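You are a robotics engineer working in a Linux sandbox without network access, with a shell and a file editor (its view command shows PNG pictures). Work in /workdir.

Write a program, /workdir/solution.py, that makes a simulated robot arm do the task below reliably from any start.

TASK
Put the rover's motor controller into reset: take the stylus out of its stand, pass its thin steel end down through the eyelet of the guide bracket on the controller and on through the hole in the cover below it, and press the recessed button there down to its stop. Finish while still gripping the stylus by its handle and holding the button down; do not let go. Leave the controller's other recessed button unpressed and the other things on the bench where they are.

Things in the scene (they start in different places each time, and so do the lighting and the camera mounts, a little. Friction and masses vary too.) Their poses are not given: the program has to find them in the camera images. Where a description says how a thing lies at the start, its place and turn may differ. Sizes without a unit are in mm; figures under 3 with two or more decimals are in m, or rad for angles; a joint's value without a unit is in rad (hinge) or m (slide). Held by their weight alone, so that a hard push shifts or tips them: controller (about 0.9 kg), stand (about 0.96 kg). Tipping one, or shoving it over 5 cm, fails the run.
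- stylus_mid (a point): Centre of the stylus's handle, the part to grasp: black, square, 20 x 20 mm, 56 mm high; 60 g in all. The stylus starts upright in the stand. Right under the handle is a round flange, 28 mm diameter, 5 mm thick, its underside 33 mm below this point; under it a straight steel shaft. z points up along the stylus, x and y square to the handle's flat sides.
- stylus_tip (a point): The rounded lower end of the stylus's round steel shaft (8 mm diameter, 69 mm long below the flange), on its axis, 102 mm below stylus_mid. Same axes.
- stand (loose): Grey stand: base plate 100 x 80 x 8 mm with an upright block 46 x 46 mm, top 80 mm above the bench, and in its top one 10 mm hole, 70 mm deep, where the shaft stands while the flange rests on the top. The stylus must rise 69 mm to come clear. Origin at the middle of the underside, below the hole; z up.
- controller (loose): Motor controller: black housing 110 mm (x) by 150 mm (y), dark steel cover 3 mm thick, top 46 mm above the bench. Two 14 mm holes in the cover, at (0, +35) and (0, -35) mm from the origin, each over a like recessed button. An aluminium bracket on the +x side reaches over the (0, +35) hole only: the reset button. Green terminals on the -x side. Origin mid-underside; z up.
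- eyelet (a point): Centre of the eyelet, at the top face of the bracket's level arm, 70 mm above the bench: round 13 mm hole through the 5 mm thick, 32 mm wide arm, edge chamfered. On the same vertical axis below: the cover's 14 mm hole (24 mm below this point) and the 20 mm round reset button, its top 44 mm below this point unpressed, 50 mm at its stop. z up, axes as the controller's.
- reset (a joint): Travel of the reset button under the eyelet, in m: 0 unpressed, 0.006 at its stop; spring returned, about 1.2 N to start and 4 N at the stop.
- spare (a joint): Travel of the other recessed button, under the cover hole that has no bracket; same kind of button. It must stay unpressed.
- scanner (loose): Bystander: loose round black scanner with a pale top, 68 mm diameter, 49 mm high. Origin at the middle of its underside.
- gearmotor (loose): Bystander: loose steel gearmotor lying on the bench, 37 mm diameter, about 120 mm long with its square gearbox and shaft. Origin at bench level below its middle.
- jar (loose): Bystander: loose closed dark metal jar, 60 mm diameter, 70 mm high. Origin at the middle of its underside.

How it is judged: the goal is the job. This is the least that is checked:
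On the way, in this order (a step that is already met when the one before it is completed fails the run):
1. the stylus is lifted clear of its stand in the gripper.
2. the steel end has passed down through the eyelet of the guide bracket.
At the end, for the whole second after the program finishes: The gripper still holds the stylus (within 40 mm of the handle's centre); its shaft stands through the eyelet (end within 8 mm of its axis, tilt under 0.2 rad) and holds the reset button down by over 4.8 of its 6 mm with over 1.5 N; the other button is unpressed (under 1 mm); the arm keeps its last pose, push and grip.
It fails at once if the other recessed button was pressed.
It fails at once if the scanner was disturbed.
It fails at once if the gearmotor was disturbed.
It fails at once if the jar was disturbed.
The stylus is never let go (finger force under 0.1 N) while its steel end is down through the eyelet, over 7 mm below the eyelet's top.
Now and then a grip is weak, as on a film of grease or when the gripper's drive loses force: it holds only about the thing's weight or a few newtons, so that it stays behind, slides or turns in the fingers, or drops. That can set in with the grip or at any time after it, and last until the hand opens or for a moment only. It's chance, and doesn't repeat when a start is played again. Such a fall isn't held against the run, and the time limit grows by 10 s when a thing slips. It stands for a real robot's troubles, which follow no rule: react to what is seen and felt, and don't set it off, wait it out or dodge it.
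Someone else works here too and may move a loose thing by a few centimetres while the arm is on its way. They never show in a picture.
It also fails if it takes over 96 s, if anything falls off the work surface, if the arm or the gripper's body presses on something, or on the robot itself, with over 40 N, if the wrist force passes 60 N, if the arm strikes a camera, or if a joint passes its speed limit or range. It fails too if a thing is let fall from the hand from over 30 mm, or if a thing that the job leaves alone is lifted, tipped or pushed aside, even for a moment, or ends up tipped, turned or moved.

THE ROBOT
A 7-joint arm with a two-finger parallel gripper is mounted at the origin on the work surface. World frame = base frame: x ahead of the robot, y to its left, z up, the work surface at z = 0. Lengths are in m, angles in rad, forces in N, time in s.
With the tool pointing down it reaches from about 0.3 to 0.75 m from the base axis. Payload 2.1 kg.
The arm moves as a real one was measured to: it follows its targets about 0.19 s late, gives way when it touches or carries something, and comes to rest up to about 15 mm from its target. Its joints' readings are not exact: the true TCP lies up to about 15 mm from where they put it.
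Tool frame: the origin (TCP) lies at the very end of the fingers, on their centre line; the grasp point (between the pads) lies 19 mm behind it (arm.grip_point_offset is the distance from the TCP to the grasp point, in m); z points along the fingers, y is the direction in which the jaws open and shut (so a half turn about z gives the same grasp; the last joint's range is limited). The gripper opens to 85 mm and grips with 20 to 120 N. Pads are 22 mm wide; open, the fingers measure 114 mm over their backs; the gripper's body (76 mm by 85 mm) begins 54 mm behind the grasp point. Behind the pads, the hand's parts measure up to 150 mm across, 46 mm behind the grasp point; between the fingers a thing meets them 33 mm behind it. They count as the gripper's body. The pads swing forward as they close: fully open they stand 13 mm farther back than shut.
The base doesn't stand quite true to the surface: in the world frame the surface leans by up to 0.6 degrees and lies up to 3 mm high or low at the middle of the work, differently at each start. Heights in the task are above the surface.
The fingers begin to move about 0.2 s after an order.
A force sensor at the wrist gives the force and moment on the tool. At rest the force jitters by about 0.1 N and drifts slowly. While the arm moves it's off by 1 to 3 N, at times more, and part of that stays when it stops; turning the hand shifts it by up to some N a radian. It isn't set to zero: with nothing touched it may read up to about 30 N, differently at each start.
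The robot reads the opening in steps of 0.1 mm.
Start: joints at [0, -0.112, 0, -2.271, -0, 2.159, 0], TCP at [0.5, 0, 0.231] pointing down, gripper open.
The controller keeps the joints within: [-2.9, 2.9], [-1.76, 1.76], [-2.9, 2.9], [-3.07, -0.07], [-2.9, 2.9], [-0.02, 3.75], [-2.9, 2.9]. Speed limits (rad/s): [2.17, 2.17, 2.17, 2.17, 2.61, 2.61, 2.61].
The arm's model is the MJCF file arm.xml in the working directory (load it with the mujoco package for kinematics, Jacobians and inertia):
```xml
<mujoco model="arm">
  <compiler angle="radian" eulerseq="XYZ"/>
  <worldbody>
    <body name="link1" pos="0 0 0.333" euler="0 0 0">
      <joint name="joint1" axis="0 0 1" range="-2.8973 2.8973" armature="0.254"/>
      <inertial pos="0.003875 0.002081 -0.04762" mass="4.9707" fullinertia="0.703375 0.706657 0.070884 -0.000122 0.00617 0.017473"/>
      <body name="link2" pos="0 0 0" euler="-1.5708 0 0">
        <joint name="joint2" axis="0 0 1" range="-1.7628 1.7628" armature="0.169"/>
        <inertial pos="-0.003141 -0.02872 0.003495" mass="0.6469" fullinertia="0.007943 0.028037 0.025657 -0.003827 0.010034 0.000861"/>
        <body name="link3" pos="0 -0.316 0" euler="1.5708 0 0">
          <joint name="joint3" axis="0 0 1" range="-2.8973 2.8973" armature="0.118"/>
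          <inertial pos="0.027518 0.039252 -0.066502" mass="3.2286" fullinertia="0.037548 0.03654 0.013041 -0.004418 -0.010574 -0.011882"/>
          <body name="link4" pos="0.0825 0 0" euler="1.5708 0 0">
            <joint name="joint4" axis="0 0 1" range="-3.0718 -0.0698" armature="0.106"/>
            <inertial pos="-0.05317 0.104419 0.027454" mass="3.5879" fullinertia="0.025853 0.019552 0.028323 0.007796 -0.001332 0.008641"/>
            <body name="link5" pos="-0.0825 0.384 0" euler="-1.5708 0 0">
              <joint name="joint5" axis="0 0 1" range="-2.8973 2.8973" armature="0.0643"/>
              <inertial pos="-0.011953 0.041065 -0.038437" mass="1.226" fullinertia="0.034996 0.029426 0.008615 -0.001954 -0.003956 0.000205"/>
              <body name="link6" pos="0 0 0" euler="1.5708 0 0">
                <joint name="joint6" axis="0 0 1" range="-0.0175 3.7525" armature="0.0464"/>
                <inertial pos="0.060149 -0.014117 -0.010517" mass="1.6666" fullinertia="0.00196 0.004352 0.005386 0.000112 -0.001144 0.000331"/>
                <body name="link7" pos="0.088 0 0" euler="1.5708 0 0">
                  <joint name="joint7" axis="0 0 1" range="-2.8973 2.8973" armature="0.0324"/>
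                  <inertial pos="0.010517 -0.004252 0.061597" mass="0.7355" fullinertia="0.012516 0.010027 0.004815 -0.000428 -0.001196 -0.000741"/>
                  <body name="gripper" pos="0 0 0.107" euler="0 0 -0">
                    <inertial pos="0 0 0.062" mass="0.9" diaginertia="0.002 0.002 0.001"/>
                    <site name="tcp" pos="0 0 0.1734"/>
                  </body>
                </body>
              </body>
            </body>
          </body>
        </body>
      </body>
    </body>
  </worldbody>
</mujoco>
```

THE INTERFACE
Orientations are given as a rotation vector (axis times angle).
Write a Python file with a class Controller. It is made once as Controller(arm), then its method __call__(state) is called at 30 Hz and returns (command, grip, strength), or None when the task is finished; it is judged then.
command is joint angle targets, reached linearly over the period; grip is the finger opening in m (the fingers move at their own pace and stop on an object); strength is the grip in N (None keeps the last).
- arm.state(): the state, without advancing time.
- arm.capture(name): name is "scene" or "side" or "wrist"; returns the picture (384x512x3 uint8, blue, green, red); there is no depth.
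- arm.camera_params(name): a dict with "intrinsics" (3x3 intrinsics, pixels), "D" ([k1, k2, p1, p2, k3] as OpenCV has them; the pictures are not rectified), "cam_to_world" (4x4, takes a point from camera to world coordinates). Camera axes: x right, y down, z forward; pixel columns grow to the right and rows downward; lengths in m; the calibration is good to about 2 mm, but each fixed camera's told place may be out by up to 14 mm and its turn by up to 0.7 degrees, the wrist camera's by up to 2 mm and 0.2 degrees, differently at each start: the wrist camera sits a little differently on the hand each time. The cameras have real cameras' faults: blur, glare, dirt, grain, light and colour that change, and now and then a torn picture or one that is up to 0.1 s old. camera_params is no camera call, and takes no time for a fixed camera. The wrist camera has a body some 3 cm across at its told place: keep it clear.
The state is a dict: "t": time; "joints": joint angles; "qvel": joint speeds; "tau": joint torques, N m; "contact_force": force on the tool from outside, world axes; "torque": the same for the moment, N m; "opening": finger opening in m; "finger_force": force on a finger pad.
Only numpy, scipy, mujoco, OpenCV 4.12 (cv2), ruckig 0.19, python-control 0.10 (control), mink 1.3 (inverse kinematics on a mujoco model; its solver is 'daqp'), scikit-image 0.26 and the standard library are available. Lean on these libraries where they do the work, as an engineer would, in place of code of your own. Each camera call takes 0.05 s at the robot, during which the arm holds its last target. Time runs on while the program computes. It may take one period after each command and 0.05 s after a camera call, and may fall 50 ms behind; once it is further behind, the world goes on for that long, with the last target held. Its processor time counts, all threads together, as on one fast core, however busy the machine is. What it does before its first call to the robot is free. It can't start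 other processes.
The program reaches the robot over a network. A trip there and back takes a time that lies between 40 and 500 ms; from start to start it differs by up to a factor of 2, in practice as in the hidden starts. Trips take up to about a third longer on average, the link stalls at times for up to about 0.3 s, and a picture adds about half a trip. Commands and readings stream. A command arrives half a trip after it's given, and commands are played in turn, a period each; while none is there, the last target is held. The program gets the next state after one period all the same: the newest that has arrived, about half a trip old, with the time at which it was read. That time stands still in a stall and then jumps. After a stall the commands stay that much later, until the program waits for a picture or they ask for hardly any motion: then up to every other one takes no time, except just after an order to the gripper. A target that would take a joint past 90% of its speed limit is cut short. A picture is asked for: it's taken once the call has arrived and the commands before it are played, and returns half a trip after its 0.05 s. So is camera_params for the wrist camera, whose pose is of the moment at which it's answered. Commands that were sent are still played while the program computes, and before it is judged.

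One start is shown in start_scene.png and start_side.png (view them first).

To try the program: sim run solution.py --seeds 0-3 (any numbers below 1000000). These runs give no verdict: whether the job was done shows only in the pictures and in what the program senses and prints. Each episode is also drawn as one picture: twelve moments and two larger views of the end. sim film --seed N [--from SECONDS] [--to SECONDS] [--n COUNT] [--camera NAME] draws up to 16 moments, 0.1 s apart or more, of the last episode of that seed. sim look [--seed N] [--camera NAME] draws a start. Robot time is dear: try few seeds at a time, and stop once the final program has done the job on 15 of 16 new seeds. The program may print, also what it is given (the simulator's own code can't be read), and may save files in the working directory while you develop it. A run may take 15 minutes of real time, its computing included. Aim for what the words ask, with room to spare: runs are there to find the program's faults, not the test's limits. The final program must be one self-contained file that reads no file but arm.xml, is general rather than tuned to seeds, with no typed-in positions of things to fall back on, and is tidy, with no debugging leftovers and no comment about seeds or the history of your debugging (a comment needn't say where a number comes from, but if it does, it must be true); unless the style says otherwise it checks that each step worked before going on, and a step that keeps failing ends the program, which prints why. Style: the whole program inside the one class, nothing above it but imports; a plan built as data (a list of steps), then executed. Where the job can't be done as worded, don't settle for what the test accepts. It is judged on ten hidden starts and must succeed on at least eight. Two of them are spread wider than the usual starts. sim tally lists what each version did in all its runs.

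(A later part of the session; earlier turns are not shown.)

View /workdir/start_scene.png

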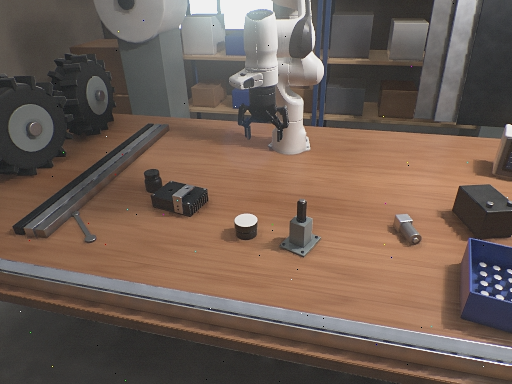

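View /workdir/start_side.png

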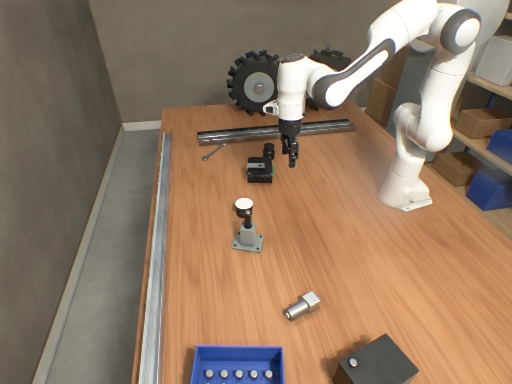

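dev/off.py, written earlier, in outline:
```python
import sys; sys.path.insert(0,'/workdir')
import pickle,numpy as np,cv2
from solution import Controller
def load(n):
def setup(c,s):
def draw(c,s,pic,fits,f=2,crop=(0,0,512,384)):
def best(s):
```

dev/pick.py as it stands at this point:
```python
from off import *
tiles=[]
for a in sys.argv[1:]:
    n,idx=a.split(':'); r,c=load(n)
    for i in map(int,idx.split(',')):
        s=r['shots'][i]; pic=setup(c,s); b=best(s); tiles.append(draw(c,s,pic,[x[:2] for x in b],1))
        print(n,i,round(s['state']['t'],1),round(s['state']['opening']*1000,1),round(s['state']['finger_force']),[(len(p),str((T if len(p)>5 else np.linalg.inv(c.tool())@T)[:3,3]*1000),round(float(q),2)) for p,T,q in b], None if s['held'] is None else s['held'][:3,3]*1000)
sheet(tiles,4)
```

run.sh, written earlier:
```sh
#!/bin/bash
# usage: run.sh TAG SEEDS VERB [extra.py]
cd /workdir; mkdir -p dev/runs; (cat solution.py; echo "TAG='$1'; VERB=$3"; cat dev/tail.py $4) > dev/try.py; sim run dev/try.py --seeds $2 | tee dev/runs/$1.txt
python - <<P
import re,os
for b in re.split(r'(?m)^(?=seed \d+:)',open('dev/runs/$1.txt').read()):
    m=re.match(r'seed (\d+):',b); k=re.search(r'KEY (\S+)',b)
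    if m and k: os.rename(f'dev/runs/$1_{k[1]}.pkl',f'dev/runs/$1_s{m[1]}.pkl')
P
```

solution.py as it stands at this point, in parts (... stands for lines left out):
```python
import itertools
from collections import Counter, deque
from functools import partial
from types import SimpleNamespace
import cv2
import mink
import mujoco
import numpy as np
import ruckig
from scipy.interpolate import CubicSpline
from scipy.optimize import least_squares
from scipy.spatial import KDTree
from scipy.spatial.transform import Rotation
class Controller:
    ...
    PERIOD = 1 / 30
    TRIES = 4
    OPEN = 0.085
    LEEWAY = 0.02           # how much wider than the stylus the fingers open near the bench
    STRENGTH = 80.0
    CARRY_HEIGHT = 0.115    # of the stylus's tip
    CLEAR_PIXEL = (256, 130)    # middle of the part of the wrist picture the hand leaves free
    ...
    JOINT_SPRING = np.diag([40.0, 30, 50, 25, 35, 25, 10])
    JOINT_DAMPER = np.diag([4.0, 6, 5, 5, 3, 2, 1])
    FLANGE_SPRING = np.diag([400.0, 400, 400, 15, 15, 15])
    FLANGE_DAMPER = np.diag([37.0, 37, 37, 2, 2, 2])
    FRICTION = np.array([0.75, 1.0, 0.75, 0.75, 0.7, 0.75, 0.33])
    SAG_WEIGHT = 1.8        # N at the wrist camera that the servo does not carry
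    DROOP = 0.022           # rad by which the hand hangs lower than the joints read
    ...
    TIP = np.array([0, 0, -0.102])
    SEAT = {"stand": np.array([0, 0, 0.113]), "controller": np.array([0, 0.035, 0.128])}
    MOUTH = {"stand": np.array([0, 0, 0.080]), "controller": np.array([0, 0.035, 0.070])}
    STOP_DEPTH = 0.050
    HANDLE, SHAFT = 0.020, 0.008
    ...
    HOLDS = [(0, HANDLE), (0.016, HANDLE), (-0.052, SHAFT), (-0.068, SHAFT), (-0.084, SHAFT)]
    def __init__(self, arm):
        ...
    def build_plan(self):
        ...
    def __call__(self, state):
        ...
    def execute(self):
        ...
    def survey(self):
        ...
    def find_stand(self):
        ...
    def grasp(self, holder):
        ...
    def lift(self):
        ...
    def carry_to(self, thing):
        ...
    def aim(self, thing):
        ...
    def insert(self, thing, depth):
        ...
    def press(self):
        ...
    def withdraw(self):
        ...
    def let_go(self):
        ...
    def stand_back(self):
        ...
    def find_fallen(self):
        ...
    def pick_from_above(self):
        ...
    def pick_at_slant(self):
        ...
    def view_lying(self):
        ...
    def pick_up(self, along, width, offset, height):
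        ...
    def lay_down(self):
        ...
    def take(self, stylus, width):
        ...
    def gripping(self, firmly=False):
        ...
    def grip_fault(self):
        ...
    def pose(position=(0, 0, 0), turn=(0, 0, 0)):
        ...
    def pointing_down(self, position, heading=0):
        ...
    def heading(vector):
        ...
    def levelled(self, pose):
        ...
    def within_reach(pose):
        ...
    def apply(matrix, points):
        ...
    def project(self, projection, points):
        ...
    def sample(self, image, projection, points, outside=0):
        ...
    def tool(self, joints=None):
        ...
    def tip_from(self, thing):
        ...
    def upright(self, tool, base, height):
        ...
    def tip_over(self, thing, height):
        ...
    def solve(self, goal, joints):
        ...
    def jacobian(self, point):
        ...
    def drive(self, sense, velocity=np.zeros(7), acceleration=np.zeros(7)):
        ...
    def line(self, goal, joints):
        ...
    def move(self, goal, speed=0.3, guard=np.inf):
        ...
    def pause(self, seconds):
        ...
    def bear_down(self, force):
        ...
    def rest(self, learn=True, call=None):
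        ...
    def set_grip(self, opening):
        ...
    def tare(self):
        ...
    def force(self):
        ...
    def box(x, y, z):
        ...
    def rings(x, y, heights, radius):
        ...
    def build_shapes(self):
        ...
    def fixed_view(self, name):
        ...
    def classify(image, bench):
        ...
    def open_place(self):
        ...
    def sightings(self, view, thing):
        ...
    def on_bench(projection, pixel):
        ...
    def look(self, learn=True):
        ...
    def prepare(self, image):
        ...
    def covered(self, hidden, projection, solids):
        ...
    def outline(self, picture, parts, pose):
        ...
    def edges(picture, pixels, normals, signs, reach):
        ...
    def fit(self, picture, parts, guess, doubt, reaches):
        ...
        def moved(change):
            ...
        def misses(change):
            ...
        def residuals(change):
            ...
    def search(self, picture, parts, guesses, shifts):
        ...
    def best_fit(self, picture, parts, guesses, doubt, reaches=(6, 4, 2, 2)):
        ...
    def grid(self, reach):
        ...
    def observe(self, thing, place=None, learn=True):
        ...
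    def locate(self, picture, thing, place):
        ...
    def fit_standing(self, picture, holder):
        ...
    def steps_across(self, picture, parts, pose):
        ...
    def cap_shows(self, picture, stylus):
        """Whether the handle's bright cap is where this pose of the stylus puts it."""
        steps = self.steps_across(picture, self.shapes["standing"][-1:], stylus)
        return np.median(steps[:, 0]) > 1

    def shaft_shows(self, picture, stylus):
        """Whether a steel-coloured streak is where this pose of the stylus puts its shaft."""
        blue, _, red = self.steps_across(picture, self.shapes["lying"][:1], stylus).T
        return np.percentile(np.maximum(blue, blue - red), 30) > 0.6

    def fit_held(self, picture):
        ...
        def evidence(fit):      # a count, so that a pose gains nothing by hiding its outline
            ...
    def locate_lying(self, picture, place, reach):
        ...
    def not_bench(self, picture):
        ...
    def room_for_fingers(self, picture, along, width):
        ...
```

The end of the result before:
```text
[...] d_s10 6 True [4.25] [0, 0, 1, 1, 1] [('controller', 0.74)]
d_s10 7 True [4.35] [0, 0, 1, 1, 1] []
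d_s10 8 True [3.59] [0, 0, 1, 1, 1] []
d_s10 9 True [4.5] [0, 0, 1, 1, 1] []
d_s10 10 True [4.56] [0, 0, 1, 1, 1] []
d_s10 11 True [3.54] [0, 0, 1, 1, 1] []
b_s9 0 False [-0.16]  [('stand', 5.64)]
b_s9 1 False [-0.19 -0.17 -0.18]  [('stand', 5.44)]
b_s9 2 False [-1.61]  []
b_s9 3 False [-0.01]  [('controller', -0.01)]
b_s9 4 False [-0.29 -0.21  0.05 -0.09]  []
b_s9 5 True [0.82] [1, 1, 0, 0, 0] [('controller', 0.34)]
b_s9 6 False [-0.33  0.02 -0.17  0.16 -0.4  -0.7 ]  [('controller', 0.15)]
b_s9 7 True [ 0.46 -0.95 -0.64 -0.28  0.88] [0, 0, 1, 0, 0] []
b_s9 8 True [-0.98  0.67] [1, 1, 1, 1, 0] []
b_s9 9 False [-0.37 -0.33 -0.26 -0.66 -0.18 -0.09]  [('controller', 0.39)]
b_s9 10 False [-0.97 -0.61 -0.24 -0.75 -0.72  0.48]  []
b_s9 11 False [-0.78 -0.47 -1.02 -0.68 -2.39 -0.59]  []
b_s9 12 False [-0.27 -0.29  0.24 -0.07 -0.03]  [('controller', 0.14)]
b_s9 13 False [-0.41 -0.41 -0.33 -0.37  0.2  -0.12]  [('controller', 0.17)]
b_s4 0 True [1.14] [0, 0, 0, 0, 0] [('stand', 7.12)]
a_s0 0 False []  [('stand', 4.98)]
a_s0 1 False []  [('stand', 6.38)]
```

```bash
cd /workdir; sed -i 's/blue - red), 30) > 0.6/blue - red), 30) > 1.5/; s/np.median(steps\[:, 0\]) > 1$/np.median(steps[:, 0]) > 2/' solution.py
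cat > dev/loose.py <<'E'

Logged=Controller
class Controller(Logged):
    loose=False
    def press(s):
        s.loose=True
        return (yield from super().press())
    def __call__(s,st):
        r=super().__call__(st)
        if s.loose and r is not None: r=(r[0],.0198,20)
        return r
E
dev/run.sh e 1,10,15 0 dev/drop_carry.py | grep -v -e survey -e 'find the stand: done' -e drawn; dev/run.sh f 11,12 1 dev/drop_aim.py| grep -v -e survey -e 'find the stand: done'; dev/run.sh g 13 1 dev/loose.py
```

```text
seed 1: ran (74.43 s, 6.35 s of it while the program computed)
  peaks (forces smoothed over 0.04 s; joint_speed as a share of its limit): {'wrist_N': 11.03, 'joint_speed': 0.46}
  printed:
     13.8 s  grasp the stylus: done
     16.3 s  lift the stylus: done
     19.1 s  find the controller: stylus lost
     21.8 s  let go: done
     23.9 s  find the fallen stylus: done
     37.2 s  pick it up from above: done
     44.8 s  lay it in the open: done
     47.4 s  let go: done
     57.9 s  pick it up at a slant: done
     61.2 s  find the controller: done
     66.8 s  aim at the eyelet: done
     69.4 s  pass eyelet and cover: done
     72.8 s  press the button: done
    KEY 2.632684
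seed 10: ran (106.65 s, 9.07 s of it while the program computed)
  peaks (forces smoothed over 0.04 s; joint_speed as a share of its limit): {'wrist_N': 14.69, 'joint_speed': 0.46}
  printed:
     14.3 s  grasp the stylus: done
     16.8 s  lift the stylus: no grip on the stylus
     19.4 s  let go: done
     30.8 s  grasp the stylus: done
     33.4 s  lift the stylus: done
     36.1 s  find the controller: stylus lost
     38.8 s  let go: done
     40.6 s  find the fallen stylus: done
     50.5 s  pick it up from above: fingers blocked
     53.0 s  let go: done
     62.9 s  pick it up from above: done
     68.0 s  lay it in the open: done
     70.5 s  let go: done
     81.2 s  pick it up at a slant: done
     84.4 s  find the controller: done
     87.9 s  aim at the eyelet: done
     90.5 s  pass eyelet and cover: done
     94.1 s  press the button: button not at its stop
     97.0 s  withdraw: done
     99.2 s  find the controller: done
    104.8 s  aim at the eyelet: done
    DEV: out of time
    KEY 5.700579
seed 15: ran (106.63 s, 7.7 s of it while the program computed)
  peaks (forces smoothed over 0.04 s; joint_speed as a share of its limit): {'wrist_N': 10.74, 'joint_speed': 0.46}
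  printed:
     13.5 s  grasp the stylus: done
     16.0 s  lift the stylus: no grip on the stylus
     18.5 s  let go: done
     29.0 s  grasp the stylus: done
     31.5 s  lift the stylus: done
     34.9 s  find the controller: stylus lost
     37.4 s  let go: done
     40.1 s  find the fallen stylus: done
     51.3 s  pick it up from above: done
     56.1 s  lay it in the open: done
     58.6 s  let go: done
     68.8 s  pick it up at a slant: done
     74.1 s  find the controller: done
     78.0 s  aim at the eyelet: done
     80.5 s  pass eyelet and cover: done
     84.2 s  press the button: button not at its stop
     87.0 s  withdraw: done
     89.6 s  find the controller: done
     93.7 s  aim at the eyelet: done
     96.2 s  pass eyelet and cover: done
    100.3 s  press the button: button not at its stop
    103.1 s  withdraw: done
    DEV: out of time
    KEY -4.050850
3 run
seed 11: ran (42.86 s, 7.97 s of it while the program computed)
  peaks (forces smoothed over 0.04 s; joint_speed as a share of its limit): {'wrist_N': 9.8, 'joint_speed': 0.44}
  printed:
     12.9 s  grasp the stylus: done
          tip 15.4 [-0.5  1.3 25.4] F [-0.   0.3 -0.7] held [ -1.4  -0.  -17.5] ff 78.0 19.0
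          tip 15.4 [ 2.5 -0.1 25.1] F [-0.   0.3 -0.7] held [ -1.9  -1.  -17.5] ff 78.0 19.0
     15.4 s  lift the stylus: done
          tip 18.8 [-54.1 500.6  35.7] F [-0.3  0.7 -0.7] held [ -1.9  -1.  -17.5] ff 78.0 19.0
     18.8 s  find the controller: done
          tip 21.0 [-25.7 459.1   6.1] F [-0.6  0.5 -0.7] held [ -1.5  -1.4 -17.4] ff 78.0 19.0
          tip 21.0 [-0.2  0.8 12.1] F [-0.6  0.5 -0.7] held [ -1.5  -1.4 -17.4] ff 78.0 19.0
          tip 21.0 [-0.4 -2.2 10.2] F [-0.6  0.5 -0.7] held [ -1.3  -1.4 -17.1] ff 78.0 19.0
          tip 22.4 [-26.1 456.6   7.5] F [-0.5  0.7 -0.7] held [ -1.3  -1.4 -17.1] ff 78.0 19.0
          tip 22.4 [-0.2  0.3 12. ] F [-0.5  0.7 -0.7] held [ -1.3  -1.4 -17.1] ff 78.0 19.0
          tip 22.4 [-0.4  0.5 11.7] F [-0.5  0.7 -0.7] held [ -1.2  -1.4 -16.9] ff 78.0 19.0
     22.4 s  aim at the eyelet: done
     25.5 s  pass eyelet and cover: stylus lost
     28.2 s  let go: done
     39.6 s  find the fallen stylus: stylus nowhere to be seen
    Giving up at 'find the fallen stylus': stylus nowhere to be seen, 1 time(s).
    KEY -13.452009
seed 12: ran (96.78 s, 11.45 s of it while the program computed)
  peaks (forces smoothed over 0.04 s; joint_speed as a share of its limit): {'wrist_N': 13.14, 'joint_speed': 0.45}
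  printed:
     16.1 s  grasp the stylus: done
          tip 18.9 [-0.3  0.1 26.2] F [-0.2 -0.1 -0.4] held [ -0.3  -0.  -17.1] ff 19.6 19.8
          tip 18.9 [ 3.2  0.5 28.8] F [-0.2 -0.1 -0.4] held [ -0.9  -0.1 -18.6] ff 19.6 19.8
     18.9 s  lift the stylus: grip weak over the stand
          tip 23.0 [  2.3   0.  -66. ] F [-1.   0.1 -0.1] held [ -0.9  -0.1 -18.6] ff 19.6 19.8
          tip 23.0 [ -0.3   1.1 -65.2] F [-1.   0.1 -0.1] held [ -0.9  -0.1 -18.6] ff 19.6 19.8
     23.0 s  seat the stylus: done
     25.6 s  let go: done
     39.2 s  grasp the stylus: done
          tip 41.9 [-0.7  0.3 26.3] F [ 0.2  0.4 -0.6] held [  0.2  -0.  -16.4] ff 7.0 19.9
          tip 41.9 [ 2.6  0.5 28.4] F [ 0.2  0.4 -0.6] held [ -0.7  -0.2 -18. ] ff 7.0 19.9
     41.9 s  lift the stylus: grip weak over the stand
          tip 46.0 [  2.2  -0.5 -65.8] F [-0.9  0.7 -0.1] held [ -0.7  -0.2 -18. ] ff 7.0 19.9
          tip 46.0 [ -0.4   0.7 -65.1] F [-0.9  0.7 -0.1] held [ -0.7  -0.2 -18. ] ff 7.0 19.9
     46.0 s  seat the stylus: done
     48.9 s  let go: done
     60.3 s  grasp the stylus: done
          tip 63.1 [ 0.8  1.  26.2] F [-0.1  0.1 -1. ] held [ -1.4  -0.  -16.6] ff 77.9 19.0
          tip 63.1 [ 2.1 -0.7 26.4] F [-0.1  0.1 -1. ] held [ -1.5  -0.  -17.1] ff 77.9 19.0
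     63.1 s  lift the stylus: done
          tip 66.0 [ -83.6 -268.3   27.8] F [-0.2 -0.4 -0.6] held [ -1.5  -0.  -17.1] ff 77.9 19.0
     66.0 s  find the controller: done
          tip 68.2 [ -58.  -280.5    2.5] F [-0.  -0.3 -0.8] held [ -1.8  -0.3 -17.2] ff 77.9 19.0
          tip 68.2 [ 0.6 -0.  11.3] F [-0.  -0.3 -0.8] held [ -1.8  -0.3 -17.2] ff 77.9 19.0
          tip 68.2 [ 1.6 -1.5 10.4] F [-0.  -0.3 -0.8] held [ -1.8  -0.3 -17.3] ff 77.9 19.0
          tip 69.7 [ -56.1 -281.8    3.8] F [ 0.  -0.4 -0.7] held [ -1.8  -0.3 -17.3] ff 77.9 19.0
          tip 69.7 [ 0.2  0.  11.6] F [ 0.  -0.4 -0.7] held [ -1.8  -0.3 -17.3] ff 77.9 19.0
          tip 69.7 [-0.2 -0.2 11.8] F [ 0.  -0.4 -0.7] held [ -1.7  -0.4 -17.6] ff 77.9 19.0
     69.7 s  aim at the eyelet: done
     73.2 s  pass eyelet and cover: stylus lost
     76.0 s  let go: done
     87.5 s  find the fallen stylus: stylus is in the controller
     91.0 s  let go: done
     93.6 s  grasp it there: stylus lost
    DEV: out of time
    KEY 6.844206
seed 11 drawn, picture: /workdir/pics/film_20_11.png
seed 12 drawn, picture: /workdir/pics/film_20_12.png
2 run
seed 13: ran (33.03 s, 2.62 s of it while the program computed)
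  peaks (forces smoothed over 0.04 s; joint_speed as a share of its limit): {'wrist_N': 11.59, 'joint_speed': 0.41}; upsets: ['controller was moved 32 mm at 19.3 s']
  printed:
      0.2 s  survey the bench: done
      4.9 s  find the stand: done
     15.5 s  grasp the stylus: done
          tip 18.1 [-0.5 -0.3 25.5] F [-0.1 -0.1 -1.1] held [ -0.1  -0.  -17.6] ff 23.8 19.8
          tip 18.1 [ 3.6 -1.6 26.5] F [-0.1 -0.1 -1.1] held [ -0.4  -1.3 -18.3] ff 23.8 19.8
     18.1 s  lift the stylus: done
          tip 21.0 [ 234.5 -218.5   35.5] F [ 0.5 -0.5 -1.1] held [ -0.4  -1.3 -18.3] ff 23.8 19.8
     21.0 s  find the controller: done
          tip 23.6 [ 195.3 -203.5   10.9] F [ 0.1 -0.1 -1.1] held [ -0.7  -1.4 -18.9] ff 23.8 19.8
          tip 23.6 [ 0.4 -0.3 11.8] F [ 0.1 -0.1 -1.1] held [ -0.7  -1.4 -18.9] ff 23.8 19.8
          tip 23.6 [ 1.4  1.3 12.2] F [ 0.1 -0.1 -1.1] held [ -0.7  -1.4 -18.9] ff 23.8 19.8
          tip 25.0 [ 196.5 -201.5   10.8] F [ 0.2 -0.1 -1.3] held [ -0.7  -1.4 -18.9] ff 23.8 19.8
          tip 25.0 [-0.3 -0.3 12.1] F [ 0.2 -0.1 -1.3] held [ -0.7  -1.4 -18.9] ff 23.8 19.8
          tip 25.0 [ 0.  -0.1 11.8] F [ 0.2 -0.1 -1.3] held [ -0.7  -1.4 -18.9] ff 23.8 19.8
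     25.0 s  aim at the eyelet: done
          tip 27.8 [ 196.6 -203.   -37. ] F [ 0.2 -0.1  0.3] held [ -0.7  -1.4 -18.9] ff 23.8 19.8
          tip 27.8 [  0.1  -0.1 -36. ] F [ 0.2 -0.1  0.3] held [ -0.7  -1.4 -18.9] ff 23.8 19.8
          tip 27.8 [  1.6  -0.4 -35.4] F [ 0.2 -0.1  0.3] held [ -0.7  -1.4 -18.9] ff 23.8 19.8
     27.8 s  pass eyelet and cover: done
          tip 30.0 [ 198.  -203.5  -51.9] F [-1.4 -1.1 11.2] held [ -0.7  -1.4 -18.9] ff 14.1 19.9
          tip 30.0 [  0.4  -0.  -50.4] F [-1.4 -1.1 11.2] held [ -0.7  -1.4 -18.9] ff 14.1 19.9
          tip 31.3 [ 198.1 -203.4  -52. ] F [-0.8 -0.7 12.4] held [ -0.7  -1.4 -18.9] ff 14.3 19.9
          tip 31.3 [  0.8  -0.2 -50.4] F [-0.8 -0.7 12.4] held [ -0.7  -1.4 -18.9] ff 14.3 19.9
          tip 31.3 [  0.9  -0.1 -50.3] F [-0.8 -0.7 12.4] held [ -0.7  -1.4 -18.9] ff 14.3 19.9
     31.3 s  press the button: done
    KEY -4.166540
seed 13 drawn, picture: /workdir/pics/film_21_13.png
1 run
```

```bash
cd /workdir; python - <<'E'
import sys; sys.path.insert(0,'dev')
from off import *
import matplotlib; matplotlib.use('Agg'); import matplotlib.pyplot as plt
N=('b_s6','e_s10','e_s15','f_s12','g_s13')
fig,ax=plt.subplots(5,2,figsize=(18,11))
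for k,n in enumerate(N):
    r,c=load(n); L=[s for s,_,_ in r['log']]; t=[s['t'] for s in L]; F=np.array([s['contact_force'] for s in L])
    ax[k,0].plot(t,[s['finger_force'] for s in L],t,[s['opening']*1000 for s in L]); ax[k,0].set_xlim(10,50); ax[k,0].set_title(n); ax[k,1].plot(t,F-F[0]); ax[k,1].set_ylim(-8,15); ax[k,1].grid()
plt.tight_layout(); plt.savefig('dev/w.png',dpi=90)
for n in ('e_s1','e_s10','e_s15','f_s11','f_s12'):
    r,c=load(n); print(n,[(i,round(s['state']['t'])) for i,s in enumerate(r['shots'])][-9:])
    if n[0]=='e':
      for i,s in enumerate(r['shots'][:-1]):
        setup(c,s); nx=r['shots'][i+1]; c.held=nx['held']; c.poses=nx['poses']
        if s['state']['t']>60 and c.held is not None and 'controller' in c.poses: print('  ',i,round(s['state']['t'],1),c.tip_from('controller')*1000,c.held[:3,3]*1000,c.held[:3,2],c.tool()[:3,3]*1000,c.apply(c.poses['controller'],c.MOUTH['controller'])*1000,[round(float(b[2]),2) for b in best(s)])
E
python dev/pick.py f_s11:-4,-3,-2 f_s12:-4,-1 e_s15:-1,-3 e_s10:-6
```

View /workdir/dev/w.png

View /workdir/dev/v.png

```text
e_s1 [(9, 49), (10, 52), (11, 61), (12, 64), (13, 65), (14, 67), (15, 69), (16, 72), (17, 73)]
   11 61.2 [  10.   -253.52   39.53] [ 3.49  0.65 -5.52] [ 0.78  0.   -0.63] [533.76  27.32 209.32] [425.72 253.42  76.02] [0.77, 0.42]
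   12 64.1 [ 2.62  1.75 13.59] [ 4.22  0.57 -5.7 ] [ 0.78 -0.   -0.63] [422.86 252.7  182.89] [425.37 250.73  74.17] [0.8, 0.65]
   13 65.5 [ 0.27 -1.92 12.47] [ 4.1   0.52 -5.91] [ 0.78 -0.   -0.63] [421.14 251.06 180.64] [424.73 251.43  73.13] [0.81, 0.68]
   14 66.8 [-0.21 -0.66 11.32] [ 4.17  0.49 -5.77] [ 0.78 -0.   -0.63] [420.2  253.48 179.74] [424.87 251.72  73.41] [0.8, 0.68]
   15 69.4 [  0.7    0.49 -34.33] [ 4.17  0.49 -5.77] [ 0.78 -0.   -0.63] [420.37 254.75 132.56] [422.72 252.69  71.82] [0.69, 0.59]
   16 71.6 [  0.76   0.29 -52.06] [ 4.17  0.49 -5.77] [ 0.78 -0.   -0.63] [419.72 255.62 114.55] [422.07 253.39  71.57] [0.72, 0.56]
e_s10 [(19, 87), (20, 88), (21, 90), (22, 93), (23, 94), (24, 99), (25, 102), (26, 103), (27, 105)]
   17 75.4 [-211.64  160.66   -4.21] [ 4.96  0.   -5.6 ] [ 0.71  0.   -0.7 ] [408.73   5.58  66.07] [ 543.35 -122.49   77.21] [0.77]
   18 84.4 [ 11.83 136.53  38.03] [ 3.26  1.14 -8.34] [ 0.72 -0.   -0.69] [596.84   4.27 209.54] [ 542.43 -115.42   76.01] [0.74, 0.74]
   19 86.6 [4.67 0.6  9.76] [ 3.04  1.36 -8.65] [ 0.73 -0.   -0.69] [ 540.96 -119.67  180.78] [ 538.85 -112.71   77.2 ] [0.84, 0.79]
   20 87.9 [-0.1  -0.49 11.36] [ 3.1   1.35 -8.58] [ 0.73 -0.   -0.69] [ 537.12 -117.74  182.63] [ 539.11 -112.23   77.47] [0.82, 0.79]
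   21 90.5 [  0.87   1.21 -34.85] [ 3.1   1.35 -8.58] [ 0.73 -0.   -0.69] [ 538.42 -116.79  135.17] [ 538.38 -112.66   76.2 ] [0.56, 0.74]
   22 92.8 [  3.05 -18.31 -54.19] [6.02 0.26 1.67] [ 0.66  0.   -0.75] [ 538.66 -117.14  120.28] [ 538.22 -112.16   76.11] [0.63, 0.7]
   23 94.1 [  3.06 -18.24 -54.21] [6.02 0.26 1.67] [ 0.66  0.   -0.75] [ 538.67 -117.1   120.22] [ 538.18 -112.18   76.06] [0.58, 0.7]
   24 99.2 [ 13.46 113.73  38.03] [6.02 0.26 1.67] [ 0.66  0.   -0.75] [593.06  -6.43 214.13] [ 542.07 -114.52   75.58] [0.66, 0.83]
   25 101.5 [ 2.67 14.57 12.36] [5.64 0.46 0.54] [ 0.75 -0.   -0.66] [ 542.15 -109.59  186.65] [ 539.04 -114.14   76.35] [0.78, 0.77]
   26 103.5 [ 0.17 -1.83 11.32] [5.54 0.38 0.35] [ 0.75 -0.   -0.66] [ 538.89 -110.51  186.36] [ 539.52 -112.59   76.98] [0.79, 0.79]
e_s15 [(19, 80), (20, 83), (21, 84), (22, 90), (23, 92), (24, 94), (25, 96), (26, 99), (27, 100)]
   16 74.1 [-17.08 180.07  37.04] [ 3.   1.4 -6.4] [ 0.75 -0.   -0.66] [683.21 -86.37 209.22] [ 624.22 -251.99   75.73] [0.71, 0.64]
   17 76.7 [ 5.65  2.27 11.69] [ 2.79  1.76 -6.88] [ 0.76  0.   -0.65] [ 622.65 -254.94  181.87] [ 619.48 -250.58   74.71] [0.76, 0.78]
   18 78.0 [-0.08  0.48 11.63] [ 2.7   2.02 -7.22] [ 0.76  0.01 -0.65] [ 617.71 -254.11  181.48] [ 619.59 -250.46   74.64] [0.76, 0.77]
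   19 80.5 [  0.37  -0.08 -35.34] [ 2.7   2.02 -7.22] [ 0.76  0.01 -0.65] [ 618.86 -254.33  133.87] [ 619.44 -249.52   73.99] [0.6, 0.64]
   20 82.6 [ -1.09 -70.06 -49.33] [ 2.7   2.02 -7.22] [ 0.76  0.01 -0.65] [ 619.77 -253.19  118.46] [ 589.98 -312.42   72.14] [0.56, 0.62]
   21 84.2 [ -1.07 -70.19 -49.45] [ 2.7   2.02 -7.22] [ 0.76  0.01 -0.65] [ 619.81 -252.92  118.25] [ 589.98 -312.31   72.02] [0.59, 0.64]
   22 89.6 [-13.01 169.18  38.74] [ 2.53  2.01 -8.18] [ 0.76  0.01 -0.66] [682.24 -98.89 209.99] [ 623.51 -252.69   75.38] [0.81, 0.7]
   23 92.5 [ 4.68  0.44 12.36] [ 2.53  2.01 -8.18] [ 0.76  0.01 -0.66] [ 621.12 -257.58  181.5 ] [ 619.42 -251.18   74.37] [0.76, 0.78]
   24 93.7 [ 0.16 -0.34 11.71] [ 2.51  2.1  -8.46] [ 0.75  0.01 -0.66] [ 617.4  -256.06  180.58] [ 619.44 -250.99   74.35] [0.79, 0.78]
   25 96.2 [  0.47  -0.71 -35.55] [ 2.51  2.1  -8.46] [ 0.75  0.01 -0.66] [ 618.04 -255.92  132.85] [ 619.3  -249.85   73.89] [0.62, 0.63]
   26 98.5 [ -0.9  -69.04 -48.91] [ 2.51  2.1  -8.46] [ 0.75  0.01 -0.66] [ 618.73 -254.96  118.44] [ 590.   -312.51   72.53] [0.59, 0.62]
f_s11 [(2, 11), (3, 15), (4, 19), (5, 21), (6, 22), (7, 26), (8, 31), (9, 35), (10, 40)]
f_s12 [(15, 63), (16, 66), (17, 68), (18, 70), (19, 73), (20, 78), (21, 83), (22, 87), (23, 94)]
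f_s11 -4 25.5 -0.0 2 [] [ -1.19  -1.39 -16.91]
f_s11 -3 30.9 85.0 0 [(8, '[ 472.82 -308.85    4.23]', 0.81), (3, '[  4.44 -19.29 128.44]', 0.5)] None
f_s11 -2 35.2 85.0 0 [(8, '[ 473.05 -309.96    3.5 ]', 0.7), (3, '[-77.32  17.19 247.28]', 0.55)] None
f_s12 -4 78.1 85.0 0 [(8, '[607.53 103.18   7.96]', 0.63), (3, '[ 30.54 -82.75 241.47]', 0.66)] None
f_s12 -1 93.6 85.0 0 [(8, '[606.18 104.92   8.36]', 0.66), (3, '[  1.1  -12.06  53.57]', 0.36)] None
e_s15 -1 100.3 17.9 80 [(4, '[5.07 0.97 0.59]', 0.61), (8, '[ 606.   -280.92    2.68]', 0.62)] [ 2.51  2.1  -8.46]
e_s15 -3 96.2 17.9 80 [(3, '[5.25 0.43 0.97]', 0.62), (8, '[ 606.03 -281.81    3.69]', 0.63)] [ 2.51  2.1  -8.46]
e_s10 -6 92.8 18.2 82 [(3, '[6.02 0.26 1.67]', 0.63), (8, '[ 528.   -144.8     5.72]', 0.7)] [ 3.1   1.35 -8.58]
```

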